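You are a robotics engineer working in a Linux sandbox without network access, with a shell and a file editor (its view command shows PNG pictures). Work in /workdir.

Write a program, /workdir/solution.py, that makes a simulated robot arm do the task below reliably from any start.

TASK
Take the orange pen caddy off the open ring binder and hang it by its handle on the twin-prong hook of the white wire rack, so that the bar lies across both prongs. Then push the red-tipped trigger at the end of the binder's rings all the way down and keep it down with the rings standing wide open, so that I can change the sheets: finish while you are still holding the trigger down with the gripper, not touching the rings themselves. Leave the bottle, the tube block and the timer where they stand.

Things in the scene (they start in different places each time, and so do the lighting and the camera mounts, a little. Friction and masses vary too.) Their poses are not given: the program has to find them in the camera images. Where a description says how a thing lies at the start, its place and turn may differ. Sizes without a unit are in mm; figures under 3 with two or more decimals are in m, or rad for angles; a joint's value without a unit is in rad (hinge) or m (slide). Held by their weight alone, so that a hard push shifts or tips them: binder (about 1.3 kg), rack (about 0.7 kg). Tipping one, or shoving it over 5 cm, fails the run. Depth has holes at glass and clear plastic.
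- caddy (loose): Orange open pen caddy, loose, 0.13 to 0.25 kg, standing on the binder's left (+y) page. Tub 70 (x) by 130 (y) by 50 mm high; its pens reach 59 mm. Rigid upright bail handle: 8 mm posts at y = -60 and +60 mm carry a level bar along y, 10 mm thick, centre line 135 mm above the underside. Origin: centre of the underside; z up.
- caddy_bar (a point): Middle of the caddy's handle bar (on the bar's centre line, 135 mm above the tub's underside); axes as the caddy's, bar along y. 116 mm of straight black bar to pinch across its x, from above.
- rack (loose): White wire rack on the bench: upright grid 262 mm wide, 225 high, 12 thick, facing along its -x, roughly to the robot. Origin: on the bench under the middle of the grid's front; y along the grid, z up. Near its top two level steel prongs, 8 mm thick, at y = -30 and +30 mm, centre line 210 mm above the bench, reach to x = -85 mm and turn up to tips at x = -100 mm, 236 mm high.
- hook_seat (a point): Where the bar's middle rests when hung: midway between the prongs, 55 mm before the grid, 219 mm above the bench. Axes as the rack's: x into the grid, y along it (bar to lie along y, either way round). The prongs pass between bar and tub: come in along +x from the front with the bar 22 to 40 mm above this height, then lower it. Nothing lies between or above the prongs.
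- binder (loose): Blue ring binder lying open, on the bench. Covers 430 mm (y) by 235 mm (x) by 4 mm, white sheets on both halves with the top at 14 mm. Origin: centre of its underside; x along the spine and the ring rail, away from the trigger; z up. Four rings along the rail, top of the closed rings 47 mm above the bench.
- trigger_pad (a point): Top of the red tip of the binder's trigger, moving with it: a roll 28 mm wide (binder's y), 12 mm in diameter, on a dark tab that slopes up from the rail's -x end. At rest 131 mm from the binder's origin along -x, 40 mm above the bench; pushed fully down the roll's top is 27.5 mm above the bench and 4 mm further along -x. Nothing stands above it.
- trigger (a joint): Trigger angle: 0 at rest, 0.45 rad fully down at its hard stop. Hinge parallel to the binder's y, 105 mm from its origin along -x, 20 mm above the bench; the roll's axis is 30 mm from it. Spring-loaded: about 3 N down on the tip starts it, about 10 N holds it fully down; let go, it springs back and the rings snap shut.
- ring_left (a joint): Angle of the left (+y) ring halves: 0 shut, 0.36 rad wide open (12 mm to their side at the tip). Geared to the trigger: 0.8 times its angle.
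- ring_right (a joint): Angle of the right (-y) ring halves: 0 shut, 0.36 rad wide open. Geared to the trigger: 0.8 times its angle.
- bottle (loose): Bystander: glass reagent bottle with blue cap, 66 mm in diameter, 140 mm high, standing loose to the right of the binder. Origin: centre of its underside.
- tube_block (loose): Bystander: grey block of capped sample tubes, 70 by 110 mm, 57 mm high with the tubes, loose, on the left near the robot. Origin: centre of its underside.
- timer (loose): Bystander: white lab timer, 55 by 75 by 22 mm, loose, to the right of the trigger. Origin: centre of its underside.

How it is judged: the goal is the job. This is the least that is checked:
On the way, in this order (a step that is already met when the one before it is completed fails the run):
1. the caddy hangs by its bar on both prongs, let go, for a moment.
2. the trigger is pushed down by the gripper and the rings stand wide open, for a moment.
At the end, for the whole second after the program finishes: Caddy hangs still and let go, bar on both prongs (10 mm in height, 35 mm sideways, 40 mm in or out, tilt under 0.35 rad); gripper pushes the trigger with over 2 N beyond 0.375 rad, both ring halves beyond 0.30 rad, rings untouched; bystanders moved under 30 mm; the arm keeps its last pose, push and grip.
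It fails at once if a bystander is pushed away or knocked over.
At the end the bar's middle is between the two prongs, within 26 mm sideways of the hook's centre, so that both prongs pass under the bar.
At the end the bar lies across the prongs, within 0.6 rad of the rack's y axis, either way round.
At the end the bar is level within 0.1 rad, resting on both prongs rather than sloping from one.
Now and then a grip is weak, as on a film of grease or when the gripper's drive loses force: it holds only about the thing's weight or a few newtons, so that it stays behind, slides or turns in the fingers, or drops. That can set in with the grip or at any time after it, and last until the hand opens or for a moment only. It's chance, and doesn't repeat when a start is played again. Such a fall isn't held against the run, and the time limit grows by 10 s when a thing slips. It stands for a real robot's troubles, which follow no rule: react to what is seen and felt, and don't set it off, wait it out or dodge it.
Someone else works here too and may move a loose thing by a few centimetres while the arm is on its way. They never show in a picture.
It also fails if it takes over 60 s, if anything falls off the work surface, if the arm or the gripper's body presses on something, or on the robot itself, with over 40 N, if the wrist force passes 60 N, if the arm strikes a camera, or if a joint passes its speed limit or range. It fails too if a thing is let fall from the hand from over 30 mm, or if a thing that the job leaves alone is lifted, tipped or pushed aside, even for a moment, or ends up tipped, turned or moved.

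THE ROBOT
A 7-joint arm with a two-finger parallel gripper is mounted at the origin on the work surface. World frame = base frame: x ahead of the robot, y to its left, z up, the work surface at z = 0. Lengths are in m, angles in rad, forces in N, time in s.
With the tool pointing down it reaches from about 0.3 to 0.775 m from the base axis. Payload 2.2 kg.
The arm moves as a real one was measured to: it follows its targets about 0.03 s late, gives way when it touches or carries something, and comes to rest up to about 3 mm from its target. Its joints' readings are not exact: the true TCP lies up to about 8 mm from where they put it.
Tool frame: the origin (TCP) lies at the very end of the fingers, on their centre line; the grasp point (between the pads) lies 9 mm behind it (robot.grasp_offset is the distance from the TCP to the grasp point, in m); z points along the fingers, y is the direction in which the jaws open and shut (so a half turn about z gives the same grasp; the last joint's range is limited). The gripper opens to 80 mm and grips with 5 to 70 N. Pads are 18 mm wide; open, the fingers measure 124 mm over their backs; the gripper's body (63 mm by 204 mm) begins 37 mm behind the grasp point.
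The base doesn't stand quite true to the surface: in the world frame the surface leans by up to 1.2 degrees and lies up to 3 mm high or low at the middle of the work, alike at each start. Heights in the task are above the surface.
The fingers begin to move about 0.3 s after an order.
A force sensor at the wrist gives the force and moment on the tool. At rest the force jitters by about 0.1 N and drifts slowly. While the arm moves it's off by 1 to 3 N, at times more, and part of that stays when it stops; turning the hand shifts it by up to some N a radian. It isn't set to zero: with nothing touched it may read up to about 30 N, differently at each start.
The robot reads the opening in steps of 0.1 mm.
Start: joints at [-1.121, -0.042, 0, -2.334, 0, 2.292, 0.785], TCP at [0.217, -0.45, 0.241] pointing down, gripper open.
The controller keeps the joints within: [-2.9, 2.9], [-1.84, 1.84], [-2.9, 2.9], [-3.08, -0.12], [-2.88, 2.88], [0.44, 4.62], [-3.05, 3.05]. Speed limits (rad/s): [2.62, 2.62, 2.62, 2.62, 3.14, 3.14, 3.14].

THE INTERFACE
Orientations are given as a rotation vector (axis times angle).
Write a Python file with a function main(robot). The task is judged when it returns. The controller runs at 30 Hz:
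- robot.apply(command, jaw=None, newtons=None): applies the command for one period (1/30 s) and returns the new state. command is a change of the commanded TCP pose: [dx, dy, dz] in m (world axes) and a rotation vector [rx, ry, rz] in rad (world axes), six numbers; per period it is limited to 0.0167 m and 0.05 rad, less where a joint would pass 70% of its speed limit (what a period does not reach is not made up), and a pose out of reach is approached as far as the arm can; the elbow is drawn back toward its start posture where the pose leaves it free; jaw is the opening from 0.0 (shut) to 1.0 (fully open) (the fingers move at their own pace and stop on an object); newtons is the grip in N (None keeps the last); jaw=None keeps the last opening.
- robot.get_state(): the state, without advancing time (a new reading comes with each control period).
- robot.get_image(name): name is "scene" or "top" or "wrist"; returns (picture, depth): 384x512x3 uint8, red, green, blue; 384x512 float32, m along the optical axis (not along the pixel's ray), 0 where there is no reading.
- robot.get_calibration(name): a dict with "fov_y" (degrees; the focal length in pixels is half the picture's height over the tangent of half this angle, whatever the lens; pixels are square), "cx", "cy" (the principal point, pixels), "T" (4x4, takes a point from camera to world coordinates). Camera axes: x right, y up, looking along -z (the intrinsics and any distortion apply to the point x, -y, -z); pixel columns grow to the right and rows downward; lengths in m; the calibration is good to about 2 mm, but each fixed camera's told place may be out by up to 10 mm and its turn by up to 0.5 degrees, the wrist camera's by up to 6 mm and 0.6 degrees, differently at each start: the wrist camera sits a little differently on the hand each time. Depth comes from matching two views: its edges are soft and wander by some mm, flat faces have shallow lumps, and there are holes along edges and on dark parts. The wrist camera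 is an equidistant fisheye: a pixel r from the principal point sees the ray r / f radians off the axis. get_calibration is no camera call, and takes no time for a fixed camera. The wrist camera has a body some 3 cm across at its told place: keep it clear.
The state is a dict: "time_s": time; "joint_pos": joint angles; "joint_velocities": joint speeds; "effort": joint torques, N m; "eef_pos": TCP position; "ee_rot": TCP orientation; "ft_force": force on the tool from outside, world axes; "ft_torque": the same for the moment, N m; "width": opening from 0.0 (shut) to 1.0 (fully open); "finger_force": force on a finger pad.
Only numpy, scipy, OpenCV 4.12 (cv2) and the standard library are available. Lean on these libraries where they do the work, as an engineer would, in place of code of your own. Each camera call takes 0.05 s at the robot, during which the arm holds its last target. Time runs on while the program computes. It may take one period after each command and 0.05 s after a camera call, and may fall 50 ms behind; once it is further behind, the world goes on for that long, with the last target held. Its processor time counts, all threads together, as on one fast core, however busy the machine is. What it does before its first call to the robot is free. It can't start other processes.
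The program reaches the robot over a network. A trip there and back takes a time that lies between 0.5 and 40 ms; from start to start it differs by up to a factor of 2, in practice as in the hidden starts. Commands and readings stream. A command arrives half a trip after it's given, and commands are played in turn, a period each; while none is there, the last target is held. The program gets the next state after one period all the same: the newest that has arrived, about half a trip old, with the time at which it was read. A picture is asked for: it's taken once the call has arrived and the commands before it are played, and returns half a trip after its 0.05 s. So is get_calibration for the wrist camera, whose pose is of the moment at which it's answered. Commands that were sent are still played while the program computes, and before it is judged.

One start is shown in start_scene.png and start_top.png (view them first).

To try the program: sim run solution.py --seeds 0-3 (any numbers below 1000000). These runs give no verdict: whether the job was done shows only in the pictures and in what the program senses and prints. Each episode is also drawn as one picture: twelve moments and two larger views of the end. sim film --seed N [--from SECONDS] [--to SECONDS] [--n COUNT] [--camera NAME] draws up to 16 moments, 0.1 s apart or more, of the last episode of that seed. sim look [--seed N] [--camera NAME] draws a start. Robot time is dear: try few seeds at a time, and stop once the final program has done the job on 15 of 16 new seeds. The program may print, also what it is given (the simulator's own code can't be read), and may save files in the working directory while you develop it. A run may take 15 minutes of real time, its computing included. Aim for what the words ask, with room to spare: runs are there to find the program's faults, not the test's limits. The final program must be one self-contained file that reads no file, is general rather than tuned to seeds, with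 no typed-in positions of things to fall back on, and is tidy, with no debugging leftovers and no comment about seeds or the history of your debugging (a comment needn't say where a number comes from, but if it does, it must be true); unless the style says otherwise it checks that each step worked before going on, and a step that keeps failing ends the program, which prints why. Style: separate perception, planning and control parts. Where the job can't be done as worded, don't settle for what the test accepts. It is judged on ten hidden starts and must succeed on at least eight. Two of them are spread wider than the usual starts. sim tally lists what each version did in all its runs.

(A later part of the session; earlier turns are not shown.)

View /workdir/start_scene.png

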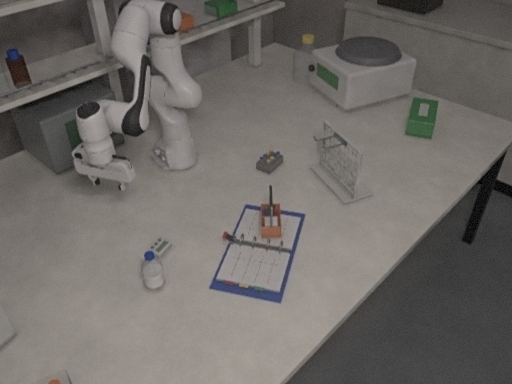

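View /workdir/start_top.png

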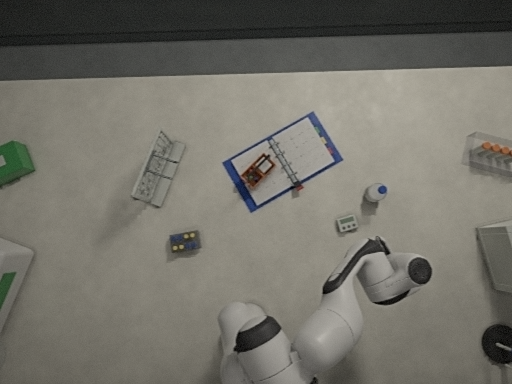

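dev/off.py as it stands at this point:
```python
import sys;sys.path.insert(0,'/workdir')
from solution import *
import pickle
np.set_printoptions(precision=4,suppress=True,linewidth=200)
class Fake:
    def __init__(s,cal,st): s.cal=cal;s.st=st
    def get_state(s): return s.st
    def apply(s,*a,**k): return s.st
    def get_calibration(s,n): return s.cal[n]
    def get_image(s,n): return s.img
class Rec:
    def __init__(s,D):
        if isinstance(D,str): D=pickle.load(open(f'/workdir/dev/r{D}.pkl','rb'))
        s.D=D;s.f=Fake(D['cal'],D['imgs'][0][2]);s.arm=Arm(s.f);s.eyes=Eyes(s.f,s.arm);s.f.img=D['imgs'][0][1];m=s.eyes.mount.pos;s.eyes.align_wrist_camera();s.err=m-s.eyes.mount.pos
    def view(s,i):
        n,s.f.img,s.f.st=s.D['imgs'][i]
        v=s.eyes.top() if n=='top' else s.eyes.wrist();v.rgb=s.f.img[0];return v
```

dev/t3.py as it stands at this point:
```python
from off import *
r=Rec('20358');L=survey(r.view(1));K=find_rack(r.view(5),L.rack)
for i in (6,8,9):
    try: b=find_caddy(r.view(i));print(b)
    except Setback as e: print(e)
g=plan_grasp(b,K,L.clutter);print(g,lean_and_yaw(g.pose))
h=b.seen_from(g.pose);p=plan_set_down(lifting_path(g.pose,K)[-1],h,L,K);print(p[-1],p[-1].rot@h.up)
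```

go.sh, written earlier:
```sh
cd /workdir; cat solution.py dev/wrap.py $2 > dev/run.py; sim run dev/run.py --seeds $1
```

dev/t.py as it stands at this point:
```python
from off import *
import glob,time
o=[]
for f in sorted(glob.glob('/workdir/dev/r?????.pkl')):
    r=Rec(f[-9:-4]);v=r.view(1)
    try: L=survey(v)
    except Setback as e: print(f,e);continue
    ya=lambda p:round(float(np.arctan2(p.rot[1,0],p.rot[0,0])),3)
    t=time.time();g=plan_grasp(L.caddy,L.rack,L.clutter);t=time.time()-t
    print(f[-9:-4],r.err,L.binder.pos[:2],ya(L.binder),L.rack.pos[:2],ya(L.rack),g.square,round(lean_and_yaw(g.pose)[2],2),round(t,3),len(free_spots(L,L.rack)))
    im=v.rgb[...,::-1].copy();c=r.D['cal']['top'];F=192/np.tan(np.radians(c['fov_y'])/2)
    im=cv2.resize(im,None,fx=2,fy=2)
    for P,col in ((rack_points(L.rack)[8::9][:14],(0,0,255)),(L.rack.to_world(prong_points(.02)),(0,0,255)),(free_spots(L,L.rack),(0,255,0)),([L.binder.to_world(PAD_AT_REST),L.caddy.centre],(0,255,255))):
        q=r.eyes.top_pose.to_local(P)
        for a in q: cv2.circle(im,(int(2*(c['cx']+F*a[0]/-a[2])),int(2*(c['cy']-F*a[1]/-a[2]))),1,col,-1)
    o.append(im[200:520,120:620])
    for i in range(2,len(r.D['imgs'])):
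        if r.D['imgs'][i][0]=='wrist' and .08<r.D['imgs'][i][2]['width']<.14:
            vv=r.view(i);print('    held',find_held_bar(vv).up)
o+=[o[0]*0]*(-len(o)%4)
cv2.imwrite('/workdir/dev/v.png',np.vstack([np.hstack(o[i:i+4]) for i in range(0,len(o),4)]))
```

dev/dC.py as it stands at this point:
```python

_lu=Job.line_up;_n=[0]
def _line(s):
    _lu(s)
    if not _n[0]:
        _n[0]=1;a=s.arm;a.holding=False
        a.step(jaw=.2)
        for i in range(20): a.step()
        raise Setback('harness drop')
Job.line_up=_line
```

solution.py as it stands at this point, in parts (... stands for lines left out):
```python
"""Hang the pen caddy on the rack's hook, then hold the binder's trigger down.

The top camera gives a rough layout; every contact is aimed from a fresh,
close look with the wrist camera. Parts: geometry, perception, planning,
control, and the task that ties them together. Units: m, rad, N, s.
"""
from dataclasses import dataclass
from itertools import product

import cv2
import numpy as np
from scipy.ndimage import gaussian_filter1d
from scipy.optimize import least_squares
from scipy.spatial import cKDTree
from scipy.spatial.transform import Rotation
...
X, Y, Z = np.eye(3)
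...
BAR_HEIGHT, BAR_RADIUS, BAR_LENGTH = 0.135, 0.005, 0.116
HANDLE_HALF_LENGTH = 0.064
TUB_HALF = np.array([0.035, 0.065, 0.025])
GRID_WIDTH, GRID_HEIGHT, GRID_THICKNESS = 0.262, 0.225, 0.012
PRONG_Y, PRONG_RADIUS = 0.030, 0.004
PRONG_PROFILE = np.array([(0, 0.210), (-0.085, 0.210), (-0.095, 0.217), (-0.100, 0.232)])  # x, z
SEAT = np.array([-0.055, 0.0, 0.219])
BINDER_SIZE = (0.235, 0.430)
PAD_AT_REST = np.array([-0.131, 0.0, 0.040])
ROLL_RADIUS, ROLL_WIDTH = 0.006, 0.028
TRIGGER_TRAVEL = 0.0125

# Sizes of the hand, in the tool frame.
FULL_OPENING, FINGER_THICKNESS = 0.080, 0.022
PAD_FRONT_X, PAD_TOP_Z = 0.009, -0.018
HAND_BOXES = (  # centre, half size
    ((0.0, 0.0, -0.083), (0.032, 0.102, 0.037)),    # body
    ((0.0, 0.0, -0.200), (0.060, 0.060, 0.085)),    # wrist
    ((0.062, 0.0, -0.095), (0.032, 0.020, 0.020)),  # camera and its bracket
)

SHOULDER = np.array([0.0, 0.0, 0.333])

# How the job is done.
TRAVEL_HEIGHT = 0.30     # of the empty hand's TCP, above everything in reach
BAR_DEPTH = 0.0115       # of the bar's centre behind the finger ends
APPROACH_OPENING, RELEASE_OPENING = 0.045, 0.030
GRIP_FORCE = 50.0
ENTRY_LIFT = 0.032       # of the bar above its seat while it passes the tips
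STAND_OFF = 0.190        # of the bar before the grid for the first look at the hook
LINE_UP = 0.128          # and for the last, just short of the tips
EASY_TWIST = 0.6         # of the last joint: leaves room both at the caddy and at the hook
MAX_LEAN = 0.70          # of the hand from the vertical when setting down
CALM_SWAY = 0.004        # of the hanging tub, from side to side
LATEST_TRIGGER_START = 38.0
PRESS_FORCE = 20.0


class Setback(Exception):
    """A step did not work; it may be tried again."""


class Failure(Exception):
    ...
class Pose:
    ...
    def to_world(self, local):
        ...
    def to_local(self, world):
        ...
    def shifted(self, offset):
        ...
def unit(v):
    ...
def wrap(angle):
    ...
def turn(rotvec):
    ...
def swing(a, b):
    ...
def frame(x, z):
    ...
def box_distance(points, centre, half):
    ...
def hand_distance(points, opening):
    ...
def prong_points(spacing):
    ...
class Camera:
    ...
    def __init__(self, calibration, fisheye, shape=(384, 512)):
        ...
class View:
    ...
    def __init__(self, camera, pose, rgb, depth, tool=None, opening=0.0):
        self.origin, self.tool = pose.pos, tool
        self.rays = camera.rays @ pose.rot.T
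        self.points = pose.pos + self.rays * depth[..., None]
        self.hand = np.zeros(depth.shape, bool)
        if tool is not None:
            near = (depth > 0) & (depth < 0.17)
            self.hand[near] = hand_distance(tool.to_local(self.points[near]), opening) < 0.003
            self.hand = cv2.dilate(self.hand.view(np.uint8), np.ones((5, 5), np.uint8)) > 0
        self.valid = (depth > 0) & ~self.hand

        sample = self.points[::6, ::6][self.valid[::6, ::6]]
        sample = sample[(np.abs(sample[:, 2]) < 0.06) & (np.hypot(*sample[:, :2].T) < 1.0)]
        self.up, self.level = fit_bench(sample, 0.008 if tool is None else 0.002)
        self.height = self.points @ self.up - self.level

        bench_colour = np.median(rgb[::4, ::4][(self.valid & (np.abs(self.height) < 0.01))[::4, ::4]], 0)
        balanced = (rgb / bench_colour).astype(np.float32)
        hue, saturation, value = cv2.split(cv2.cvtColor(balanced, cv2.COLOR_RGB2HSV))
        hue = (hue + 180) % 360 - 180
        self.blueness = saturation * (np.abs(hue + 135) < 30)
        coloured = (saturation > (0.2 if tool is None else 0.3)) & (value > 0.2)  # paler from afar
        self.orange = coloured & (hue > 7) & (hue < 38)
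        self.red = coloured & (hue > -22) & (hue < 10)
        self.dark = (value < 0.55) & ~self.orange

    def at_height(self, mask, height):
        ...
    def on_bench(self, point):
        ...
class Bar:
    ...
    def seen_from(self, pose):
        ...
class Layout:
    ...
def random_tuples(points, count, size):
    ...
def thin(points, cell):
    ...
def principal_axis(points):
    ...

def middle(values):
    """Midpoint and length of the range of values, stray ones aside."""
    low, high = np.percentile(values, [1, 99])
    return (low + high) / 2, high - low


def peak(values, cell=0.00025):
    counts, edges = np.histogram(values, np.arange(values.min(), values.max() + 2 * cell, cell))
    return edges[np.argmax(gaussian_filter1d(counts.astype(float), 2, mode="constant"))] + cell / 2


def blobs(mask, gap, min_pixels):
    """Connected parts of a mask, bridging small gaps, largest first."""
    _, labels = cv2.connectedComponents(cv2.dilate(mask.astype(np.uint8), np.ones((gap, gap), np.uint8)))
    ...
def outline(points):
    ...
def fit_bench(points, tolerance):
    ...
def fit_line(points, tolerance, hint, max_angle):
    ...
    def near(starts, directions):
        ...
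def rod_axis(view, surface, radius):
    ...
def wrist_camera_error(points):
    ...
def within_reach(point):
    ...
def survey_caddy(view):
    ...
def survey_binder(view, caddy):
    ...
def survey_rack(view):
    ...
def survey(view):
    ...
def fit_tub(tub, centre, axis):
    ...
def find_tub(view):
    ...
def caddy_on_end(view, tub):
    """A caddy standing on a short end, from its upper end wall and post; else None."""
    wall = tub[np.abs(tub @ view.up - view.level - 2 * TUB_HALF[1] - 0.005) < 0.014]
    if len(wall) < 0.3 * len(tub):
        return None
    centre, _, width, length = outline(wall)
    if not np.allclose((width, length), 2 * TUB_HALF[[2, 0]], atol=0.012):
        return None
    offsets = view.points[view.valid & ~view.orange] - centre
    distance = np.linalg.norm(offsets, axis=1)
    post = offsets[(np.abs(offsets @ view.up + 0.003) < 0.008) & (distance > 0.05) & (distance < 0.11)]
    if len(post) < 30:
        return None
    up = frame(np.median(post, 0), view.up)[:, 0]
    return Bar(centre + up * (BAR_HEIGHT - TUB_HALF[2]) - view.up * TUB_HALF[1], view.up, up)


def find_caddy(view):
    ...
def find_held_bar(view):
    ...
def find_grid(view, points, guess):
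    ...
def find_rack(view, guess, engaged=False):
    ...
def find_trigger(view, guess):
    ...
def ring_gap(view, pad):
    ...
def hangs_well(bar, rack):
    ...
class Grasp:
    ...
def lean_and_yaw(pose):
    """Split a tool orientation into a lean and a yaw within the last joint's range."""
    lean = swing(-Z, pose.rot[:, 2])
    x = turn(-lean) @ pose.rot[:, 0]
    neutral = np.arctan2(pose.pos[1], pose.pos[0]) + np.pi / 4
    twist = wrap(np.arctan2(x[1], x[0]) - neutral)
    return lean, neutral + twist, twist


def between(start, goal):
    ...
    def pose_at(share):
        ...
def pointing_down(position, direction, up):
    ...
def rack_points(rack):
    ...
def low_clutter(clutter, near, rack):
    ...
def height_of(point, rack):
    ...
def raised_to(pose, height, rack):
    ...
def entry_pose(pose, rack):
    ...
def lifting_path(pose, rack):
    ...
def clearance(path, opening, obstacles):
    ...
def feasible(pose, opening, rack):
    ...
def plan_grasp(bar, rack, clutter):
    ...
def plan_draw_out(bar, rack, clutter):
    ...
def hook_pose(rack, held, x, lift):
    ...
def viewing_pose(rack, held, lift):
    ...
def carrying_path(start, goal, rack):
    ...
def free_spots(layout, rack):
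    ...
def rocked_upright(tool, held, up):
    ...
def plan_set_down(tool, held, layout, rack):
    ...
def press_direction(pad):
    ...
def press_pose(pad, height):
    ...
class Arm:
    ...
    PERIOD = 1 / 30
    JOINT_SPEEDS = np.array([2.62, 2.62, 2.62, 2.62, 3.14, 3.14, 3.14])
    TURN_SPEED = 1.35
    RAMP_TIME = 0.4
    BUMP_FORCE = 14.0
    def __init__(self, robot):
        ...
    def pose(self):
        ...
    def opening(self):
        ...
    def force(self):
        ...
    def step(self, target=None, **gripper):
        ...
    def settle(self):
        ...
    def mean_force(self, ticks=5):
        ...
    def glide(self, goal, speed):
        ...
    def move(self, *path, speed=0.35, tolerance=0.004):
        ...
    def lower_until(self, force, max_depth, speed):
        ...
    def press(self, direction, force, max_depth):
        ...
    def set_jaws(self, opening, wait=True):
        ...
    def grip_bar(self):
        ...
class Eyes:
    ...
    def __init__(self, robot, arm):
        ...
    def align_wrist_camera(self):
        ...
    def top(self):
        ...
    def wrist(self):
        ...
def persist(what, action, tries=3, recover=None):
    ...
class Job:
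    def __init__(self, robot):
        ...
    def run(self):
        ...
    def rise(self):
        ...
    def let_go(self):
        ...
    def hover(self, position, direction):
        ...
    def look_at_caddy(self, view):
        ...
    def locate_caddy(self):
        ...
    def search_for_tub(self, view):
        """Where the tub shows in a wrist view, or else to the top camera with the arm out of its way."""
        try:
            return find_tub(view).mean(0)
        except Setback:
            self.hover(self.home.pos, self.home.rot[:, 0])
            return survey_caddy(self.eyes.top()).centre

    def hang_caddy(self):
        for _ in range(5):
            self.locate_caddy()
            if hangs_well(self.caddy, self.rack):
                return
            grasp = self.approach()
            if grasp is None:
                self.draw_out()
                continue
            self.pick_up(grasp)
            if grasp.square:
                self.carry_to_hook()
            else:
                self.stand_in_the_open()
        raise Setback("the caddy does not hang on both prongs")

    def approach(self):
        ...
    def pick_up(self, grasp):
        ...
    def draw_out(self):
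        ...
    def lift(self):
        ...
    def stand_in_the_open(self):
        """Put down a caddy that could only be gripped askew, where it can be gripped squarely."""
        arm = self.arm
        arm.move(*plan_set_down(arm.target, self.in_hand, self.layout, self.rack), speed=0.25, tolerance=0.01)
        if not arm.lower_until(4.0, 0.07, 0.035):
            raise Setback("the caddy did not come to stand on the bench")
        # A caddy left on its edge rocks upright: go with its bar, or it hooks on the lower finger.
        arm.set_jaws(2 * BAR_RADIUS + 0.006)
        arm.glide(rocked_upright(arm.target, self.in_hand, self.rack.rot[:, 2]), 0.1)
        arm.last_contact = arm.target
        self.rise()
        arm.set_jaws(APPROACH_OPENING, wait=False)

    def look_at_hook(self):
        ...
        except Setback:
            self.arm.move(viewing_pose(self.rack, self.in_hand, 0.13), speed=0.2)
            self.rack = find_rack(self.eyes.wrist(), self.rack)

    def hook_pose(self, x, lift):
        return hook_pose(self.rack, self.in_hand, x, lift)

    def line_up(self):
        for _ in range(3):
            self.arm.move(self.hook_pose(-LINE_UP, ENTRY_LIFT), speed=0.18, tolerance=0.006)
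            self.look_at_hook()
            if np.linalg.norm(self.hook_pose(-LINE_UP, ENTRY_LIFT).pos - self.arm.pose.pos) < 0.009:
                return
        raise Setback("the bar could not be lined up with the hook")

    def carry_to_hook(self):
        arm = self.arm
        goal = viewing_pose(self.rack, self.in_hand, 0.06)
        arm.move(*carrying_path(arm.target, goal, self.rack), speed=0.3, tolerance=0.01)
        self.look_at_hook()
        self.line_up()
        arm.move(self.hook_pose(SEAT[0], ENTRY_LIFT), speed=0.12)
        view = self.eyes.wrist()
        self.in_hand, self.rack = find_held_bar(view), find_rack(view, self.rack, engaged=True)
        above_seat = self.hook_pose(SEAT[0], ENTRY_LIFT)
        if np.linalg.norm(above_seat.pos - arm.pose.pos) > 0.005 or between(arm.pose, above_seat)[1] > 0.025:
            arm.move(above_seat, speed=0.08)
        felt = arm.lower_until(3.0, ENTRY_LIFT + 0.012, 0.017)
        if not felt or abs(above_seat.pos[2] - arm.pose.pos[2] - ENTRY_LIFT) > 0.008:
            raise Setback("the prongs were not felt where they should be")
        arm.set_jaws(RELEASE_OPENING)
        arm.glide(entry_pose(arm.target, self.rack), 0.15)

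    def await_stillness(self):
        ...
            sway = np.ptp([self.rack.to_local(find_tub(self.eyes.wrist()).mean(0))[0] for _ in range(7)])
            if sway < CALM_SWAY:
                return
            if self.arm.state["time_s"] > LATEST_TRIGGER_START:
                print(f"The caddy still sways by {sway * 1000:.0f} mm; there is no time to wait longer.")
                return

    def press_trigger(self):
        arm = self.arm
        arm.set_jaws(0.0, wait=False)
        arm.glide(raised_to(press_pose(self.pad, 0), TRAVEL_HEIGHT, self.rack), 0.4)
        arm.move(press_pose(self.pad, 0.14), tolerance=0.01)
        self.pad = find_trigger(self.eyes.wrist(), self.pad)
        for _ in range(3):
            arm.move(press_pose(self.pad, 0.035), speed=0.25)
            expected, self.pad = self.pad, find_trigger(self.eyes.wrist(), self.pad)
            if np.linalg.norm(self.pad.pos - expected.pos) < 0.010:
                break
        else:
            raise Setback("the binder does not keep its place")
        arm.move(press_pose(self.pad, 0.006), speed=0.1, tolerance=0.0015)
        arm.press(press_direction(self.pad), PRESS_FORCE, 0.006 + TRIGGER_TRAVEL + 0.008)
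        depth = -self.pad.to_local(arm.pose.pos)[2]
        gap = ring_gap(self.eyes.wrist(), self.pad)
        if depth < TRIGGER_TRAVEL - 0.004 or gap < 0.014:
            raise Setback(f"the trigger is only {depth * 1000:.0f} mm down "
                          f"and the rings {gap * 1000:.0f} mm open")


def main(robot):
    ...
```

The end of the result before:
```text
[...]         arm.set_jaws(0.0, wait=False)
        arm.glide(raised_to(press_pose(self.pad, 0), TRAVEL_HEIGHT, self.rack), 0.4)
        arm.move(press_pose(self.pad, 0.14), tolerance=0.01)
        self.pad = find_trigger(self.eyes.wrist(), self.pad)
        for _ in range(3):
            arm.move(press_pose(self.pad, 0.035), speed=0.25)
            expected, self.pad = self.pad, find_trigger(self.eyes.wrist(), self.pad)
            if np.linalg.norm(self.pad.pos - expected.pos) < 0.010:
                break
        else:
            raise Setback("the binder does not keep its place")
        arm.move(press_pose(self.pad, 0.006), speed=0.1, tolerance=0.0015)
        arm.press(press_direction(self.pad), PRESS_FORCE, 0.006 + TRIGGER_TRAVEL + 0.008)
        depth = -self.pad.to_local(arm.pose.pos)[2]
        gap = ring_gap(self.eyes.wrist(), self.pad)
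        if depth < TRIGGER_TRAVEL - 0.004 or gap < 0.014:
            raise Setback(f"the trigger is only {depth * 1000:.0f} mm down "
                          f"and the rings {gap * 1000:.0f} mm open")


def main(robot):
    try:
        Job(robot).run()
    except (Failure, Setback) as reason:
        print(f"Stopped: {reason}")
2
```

```bash
cd /workdir; python3 - <<'E'
exec(open('dev/ed.py').read())
rep("""    if not np.allclose((width, length), 2 * TUB_HALF[[2, 0]], atol=0.012):
""","""    flat = np.median(np.abs((wall - centre) @ view.up)) < 0.002
    if not (flat and np.allclose((width, length), 2 * TUB_HALF[[2, 0]], atol=0.012)):
""")
rep("gap < 0.014:","gap < WIDE_RING_GAP:")
rep("TRIGGER_TRAVEL = 0.0125\n","TRIGGER_TRAVEL = 0.0125\nWIDE_RING_GAP = 0.018\n")
rep("        self.pad = find_trigger(self.eyes.wrist(), self.pad)\n        for _","        with suppress(Setback):  # the close look decides\n            self.pad = find_trigger(self.eyes.wrist(), self.pad)\n        for _")
rep("from dataclasses","from contextlib import suppress\nfrom dataclasses")
rep("""        self.hand = np.zeros(depth.shape, bool)
        if tool is not None:
            near = (depth > 0) & (depth < 0.17)
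            self.hand[near] = hand_distance(tool.to_local(self.points[near]), opening) < 0.003
            self.hand = cv2.dilate(self.hand.view(np.uint8), np.ones((5, 5), np.uint8)) > 0
        self.valid = (depth > 0) & ~self.hand
""","""        hand = np.zeros(depth.shape, np.uint8)
        if tool is not None:
            near = (depth > 0) & (depth < 0.17)
            hand[near] = hand_distance(tool.to_local(self.points[near]), opening) < 0.003
        self.valid = (depth > 0) & (cv2.dilate(hand, np.ones((5, 5), np.uint8)) == 0)
""")
rep("""        bench_colour = np.median(rgb[::4, ::4][(self.valid & (np.abs(self.height) < 0.01))[::4, ::4]], 0)
        balanced = (rgb / bench_colour).astype(np.float32)
""","""        bench = self.valid & (np.abs(self.height) < 0.01)
        balanced = (rgb / np.median(rgb[bench][::16], 0)).astype(np.float32)
""")
rep("""# Sizes of the hand, in the tool frame.
""","""# Sizes of the robot; those of the hand are in the tool frame.
SHOULDER = np.array([0.0, 0.0, 0.333])
""")
rep(""")

SHOULDER = np.array([0.0, 0.0, 0.333])
""",")\n")
rep("# and for the last, just short","# and for the next, just short")
rep("LATEST_TRIGGER_START = 38.0\n","LATEST_TRIGGER_START = 38.0  # leaves time for a second try at the trigger\n")
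rep('''def peak(values, cell=0.00025):
''','''def peak(values, cell=0.00025):
    """The most frequent value."""
''')
rep('''    """Split a tool orientation into a lean and a yaw within the last joint's range."""''','''    """A tool orientation as a lean, a yaw, and that yaw's twist from the last joint's mid-range."""''')
rep('''    def carry_to_hook(self):
        arm = self.arm
        goal = viewing_pose(self.rack, self.in_hand, 0.06)
        arm.move(*carrying_path(arm.target, goal, self.rack), speed=0.3, tolerance=0.01)
        self.look_at_hook()
        self.line_up()
''','''    def carry_to_hook(self):
        goal = viewing_pose(self.rack, self.in_hand, 0.06)
        self.arm.move(*carrying_path(self.arm.target, goal, self.rack), speed=0.3, tolerance=0.01)
        self.look_at_hook()
        self.line_up()

    def seat_on_prongs(self):
        """Go in over the tips, lower the bar until the prongs are felt, and let go."""
        arm = self.arm
''')
rep("""                self.carry_to_hook()
""","""                self.carry_to_hook()
                self.seat_on_prongs()
""")
rep('''    def hang_caddy(self):
''','''    def hang_caddy(self):
        """Look, and do whatever brings the caddy nearer to the hook, until it is seen to hang."""
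''')
rep('''    def press_trigger(self):
''','''    def press_trigger(self):
        """Push the trigger to its stop with the shut fingers and check that the rings stand open."""
''')
rep('''    def line_up(self):
''','''    def line_up(self):
        """Bring the bar just before the tips, following the rack if it has been moved."""
''')
rep('''    """Put down a caddy that could only be gripped askew, where it can be gripped squarely."""''','''    """Put the held caddy down where it can be gripped squarely."""''')
save()
E
cat > dev/t3.py <<'E'
from off import *
import glob
for f in sorted(glob.glob('/workdir/dev/r?????.pkl')):
    r=Rec(f[-9:-4]);n=len(r.D['imgs'])
    if n<8 or r.D['imgs'][-1][2]['width']>.05: continue
    o=[]
    for i in (n-3,n-2):
        v=r.view(i)
        for b in blobs(v.red,3,60):
            h=np.median(v.height[b&v.valid]) if (b&v.valid).sum() else 0
            if h>.018: o.append((int(b.sum()),int((b&v.valid).sum()),round(float(h),3),*np.round(outline(v.at_height(b,h))[2:],4).tolist()))
    print(f[-9:-4],o)
r=Rec('20358');print(find_caddy(r.view(7)))
E
python3 dev/t3.py
cat > dev/dF.py <<'E'

_lu=Job.line_up;_n=[0]
def _line(s):
    _lu(s)
    if not _n[0]:
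        _n[0]=1;a=s.arm;K=s.rack;R0=a.target.rot
        P=lambda x,y,z,R:Pose(K.to_world([x,y,z]),R)
        a.move(P(-.17,.11,.24,R0),P(-.125,.11,.24,R0),P(-.125,.11,.135,R0),tolerance=.01);a.lower_until(3,.03,.03);a.set_jaws(.03)
        R1=frame(-K.rot[:,0],-K.rot[:,2]);R1=frame(K.rot[:,0],-K.rot[:,2])@turn(Y*.45)
        a.move(P(-.125,.11,.3,R0),P(-.2,.15,.3,R1),tolerance=.01);a.set_jaws(0,False);a.move(P(-.16,.15,.11,R1),tolerance=.01)
        a.glide(P(-.045,.15,.10,R1),.12);a.glide(P(-.2,.15,.3,R1),.25);a.last_contact=P(-.1,.08,.3,R0)
        print('toppled',a.state['time_s'])
        raise Setback('harness topple')
Job.line_up=_line
_do=Job.draw_out
def _d(s):
    _do(s);s.locate_caddy();print(s.rack.to_local(s.caddy.centre),s.caddy.up@s.rack.rot);plan_grasp(s.caddy,s.rack,s.layout.clutter);raise Failure('test over')
Job.draw_out=_d
E
cat > dev/dG.py <<'E'

_sp=Job.seat_on_prongs;_n=[0]
def _seat(s):
    if _n[0]: return _sp(s)
    _n[0]=1;a=s.arm
    a.move(s.hook_pose(-.093,ENTRY_LIFT).shifted(s.rack.rot[:,1]*.014));a.holding=False;a.set_jaws(.018)
    raise Setback('harness drop')
Job.seat_on_prongs=_seat
_hw=hangs_well;_m=[0]
def hangs_well(b,r):
    o=_hw(b,r)
    if _n[0] and not _m[0]: _m[0]=1;return False
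    return o
E
bash dev/go.sh 0-0 dev/dF.py | tail -16; bash dev/go.sh 11-11 dev/dG.py| tail -32
```

```text
00382 [(489, 487, 0.039, 0.0128, 0.0278), (1214, 1175, 0.025, 0.0134, 0.0282)]
02776 [(420, 418, 0.039, 0.0106, 0.0265), (1070, 1063, 0.025, 0.0118, 0.0272)]
20358 [(493, 490, 0.039, 0.0115, 0.0269), (1210, 1186, 0.025, 0.0128, 0.0275)]
20517 [(474, 471, 0.039, 0.0129, 0.0271), (1113, 1091, 0.025, 0.0129, 0.0275)]
33365 [(464, 462, 0.038, 0.0112, 0.0268), (1153, 1132, 0.025, 0.0129, 0.0271)]
52870 [(490, 469, 0.038, 0.0131, 0.0277), (1260, 1255, 0.024, 0.0134, 0.0277)]
70773 [(526, 519, 0.039, 0.0123, 0.0276), (1245, 1225, 0.025, 0.0132, 0.0278)]
73128 [(477, 475, 0.039, 0.0109, 0.0271), (1210, 1198, 0.025, 0.0127, 0.0279)]
74980 [(478, 476, 0.039, 0.0108, 0.0269), (1144, 1134, 0.024, 0.0126, 0.0277)]
86839 [(499, 482, 0.039, 0.0123, 0.027), (1128, 1107, 0.025, 0.0129, 0.0274)]
94674 [(494, 488, 0.039, 0.0118, 0.0264), (1236, 1228, 0.025, 0.0133, 0.0274)]
96593 [(444, 437, 0.038, 0.011, 0.027), (1065, 1052, 0.025, 0.0125, 0.0268)]
96605 [(439, 439, 0.038, 0.0127, 0.0273), (1135, 1118, 0.025, 0.0128, 0.0275)]
Bar(centre=array([0.5807, 0.0647, 0.071 ]), axis=array([-0.0218,  0.0091,  0.9997]), up=array([ 0.6716, -0.7406,  0.0214]))
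    43.08 lower_until True moved [ 0.0006  0.0005 -0.0273] dF [-0.5293 -1.2821  8.212 ] w 0.0088 ff 50.0
    47.17 [8] find_rack [0.4805 0.4655 0.0012] yaw 0.809 z [-0.0086  0.0083] 
    47.17 [8] find_caddy [0.2306 0.3733 0.1352] ax [-0.3874  0.9219 -0.0042] up [-0.0121 -0.0005  0.9999] 
    47.17 [8] plan_grasp [0.2307 0.3733 0.1237] yaw 1.969 z [ 0.006 -0.002] sq True 
    48.95 [9] find_caddy [0.2314 0.3728 0.133 ] ax [-0.3844  0.9231 -0.0055] up [-0.0012  0.0055  1.    ] 
    51.45 grip_bar None moved [-0.0001  0.0001 -0.    ] dF [ 0.1571 -0.0254 -1.348 ] w 0.0087 ff 50.0
    54.04 [10] find_held_bar [ 0.0005 -0.     -0.013 ] ax [ 0.9998 -0.      0.0186] up [ 0.0186  0.0035 -0.9998] 
    54.04 [10] find_rack [0.4828 0.462  0.0019] yaw 0.802 z [-0.0144  0.0128] 
    55.61 [11] find_held_bar [ 0.0006 -0.     -0.0131] ax [ 0.9998 -0.      0.0203] up [ 0.0203  0.0087 -0.9998] 
    55.61 [11] find_rack [0.4842 0.4626 0.0016] yaw 0.785 z [-0.014   0.0118] 
    57.48 [12] find_held_bar [ 0.0005 -0.     -0.0131] ax [ 0.9998 -0.      0.0201] up [ 0.0201  0.0119 -0.9997] 
    57.48 [12] find_rack [0.484  0.4633 0.0015] yaw 0.801 z [-0.0137  0.0115] 
    tag 68735
    59.66 lower_until True moved [-0.0007 -0.0005 -0.03  ] dF [-0.34   -0.0252  3.4003] w 0.0087 ff 50.0
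seed 0 drawn, picture: /workdir/pics/film_48_0.png
1 run
    15.56 [6] find_rack [0.5517 0.2884 0.0062] yaw 1.028 z [-0.0274  0.0029] 
    15.56 [6] find_caddy [0.4913 0.2331 0.2219] ax [-0.8026  0.5961 -0.0214] up [-0.0018  0.0335  0.9994] 
    15.56 [6] hangs_well True [-0.0211  0.0177 -0.0019] [0.0956 0.9954 0.0023] [ 0.0394 -0.0061  0.9992]
    15.56 [6] plan_grasp [0.5035 0.2291 0.2114] yaw 2.503 z [0.2284 0.2739] sq False 
    18.17 [7] find_rack [0.5489 0.288  0.0064] yaw 1.054 z [-0.0272  0.0043] 
    18.17 [7] find_caddy [0.4913 0.2322 0.2216] ax [-0.8065  0.5909 -0.0187] up [0.0422 0.0891 0.9951] 
    20.96 grip_bar None moved [0.0002 0.0002 0.0002] dF [ 0.0035  0.3582 -0.2323] w 0.0087 ff 50.0
    26.59 lower_until True moved [-0.0008 -0.0002 -0.0199] dF [-0.452   0.318   4.7193] w 0.0092 ff 22.6
    30.95 [8] find_rack [0.5536 0.2847 0.0058] yaw 1.002 z [-0.0283  0.0092] 
    30.95 [8] find_caddy [0.4646 0.0614 0.1395] ax [-0.8002  0.5989 -0.0318] up [-0.0336  0.0081  0.9994] 
    30.95 [8] plan_grasp [0.4649 0.0613 0.128 ] yaw 2.499 z [ 0.0312 -0.0114] sq True 
    32.73 [9] find_caddy [0.4645 0.0602 0.139 ] ax [-0.8057  0.5919 -0.0215] up [-0.0259  0.001   0.9997] 
    35.12 grip_bar None moved [ 0.     -0.0001 -0.    ] dF [ 0.0768  0.3188 -1.3659] w 0.0087 ff 50.0
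    37.05 [10] find_held_bar [ 0.0026 -0.     -0.012 ] ax [ 1.     -0.     -0.0043] up [-0.0043  0.0024 -1.    ] 
    37.05 [10] find_rack [0.5525 0.2853 0.0064] yaw 1.002 z [-0.0274  0.0052] 
    38.62 [11] find_held_bar [ 0.0026 -0.     -0.0122] ax [ 1.     -0.      0.0052] up [ 0.0052 -0.007  -1.    ] 
    38.62 [11] find_rack [0.55   0.2888 0.0056] yaw 1.050 z [-0.0273  0.0037] 
    40.45 [12] find_held_bar [ 0.0027 -0.     -0.0121] ax [ 1.     -0.     -0.0006] up [-0.0006 -0.0059 -1.    ] 
    40.45 [12] find_rack [0.5504 0.2884 0.0046] yaw 1.038 z [-0.0267  0.0024] 
    42.68 lower_until True moved [-0.0007 -0.0006 -0.0319] dF [-0.8027 -0.8043  3.5132] w 0.0087 ff 50.0
    44.63 [13] find_rack [0.551  0.2883 0.0053] yaw 1.032 z [-0.0266  0.0024] 
    44.63 [13] find_caddy [0.5148 0.2424 0.222 ] ax [-0.8665  0.4983 -0.0286] up [-0.0299  0.0054  0.9995] 
    44.63 [13] hangs_well True [-0.0004  0.0023 -0.0015] [-0.0174  0.9998 -0.0044] [0.0009 0.0044 1.    ]
    The caddy hangs on both prongs.
    49.48 [21] find_trigger [ 0.5503 -0.1589  0.049 ] yaw -0.401 z [-0.0145  0.0244] 
    50.96 [22] find_trigger [ 0.5502 -0.1574  0.0488] yaw -0.404 z [-0.0143  0.0234] 
    53.99 press None moved [-0.0071  0.0028 -0.0199] dF [-7.4334  3.1461 18.9149] w 0.0005 ff 9.3
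    54.08 [23] ring_gap 0.021901823550014993 
    Holding the trigger down with the rings wide open.
    tag 86839
seed 11 drawn, picture: /workdir/pics/film_49_11.png
1 run
```

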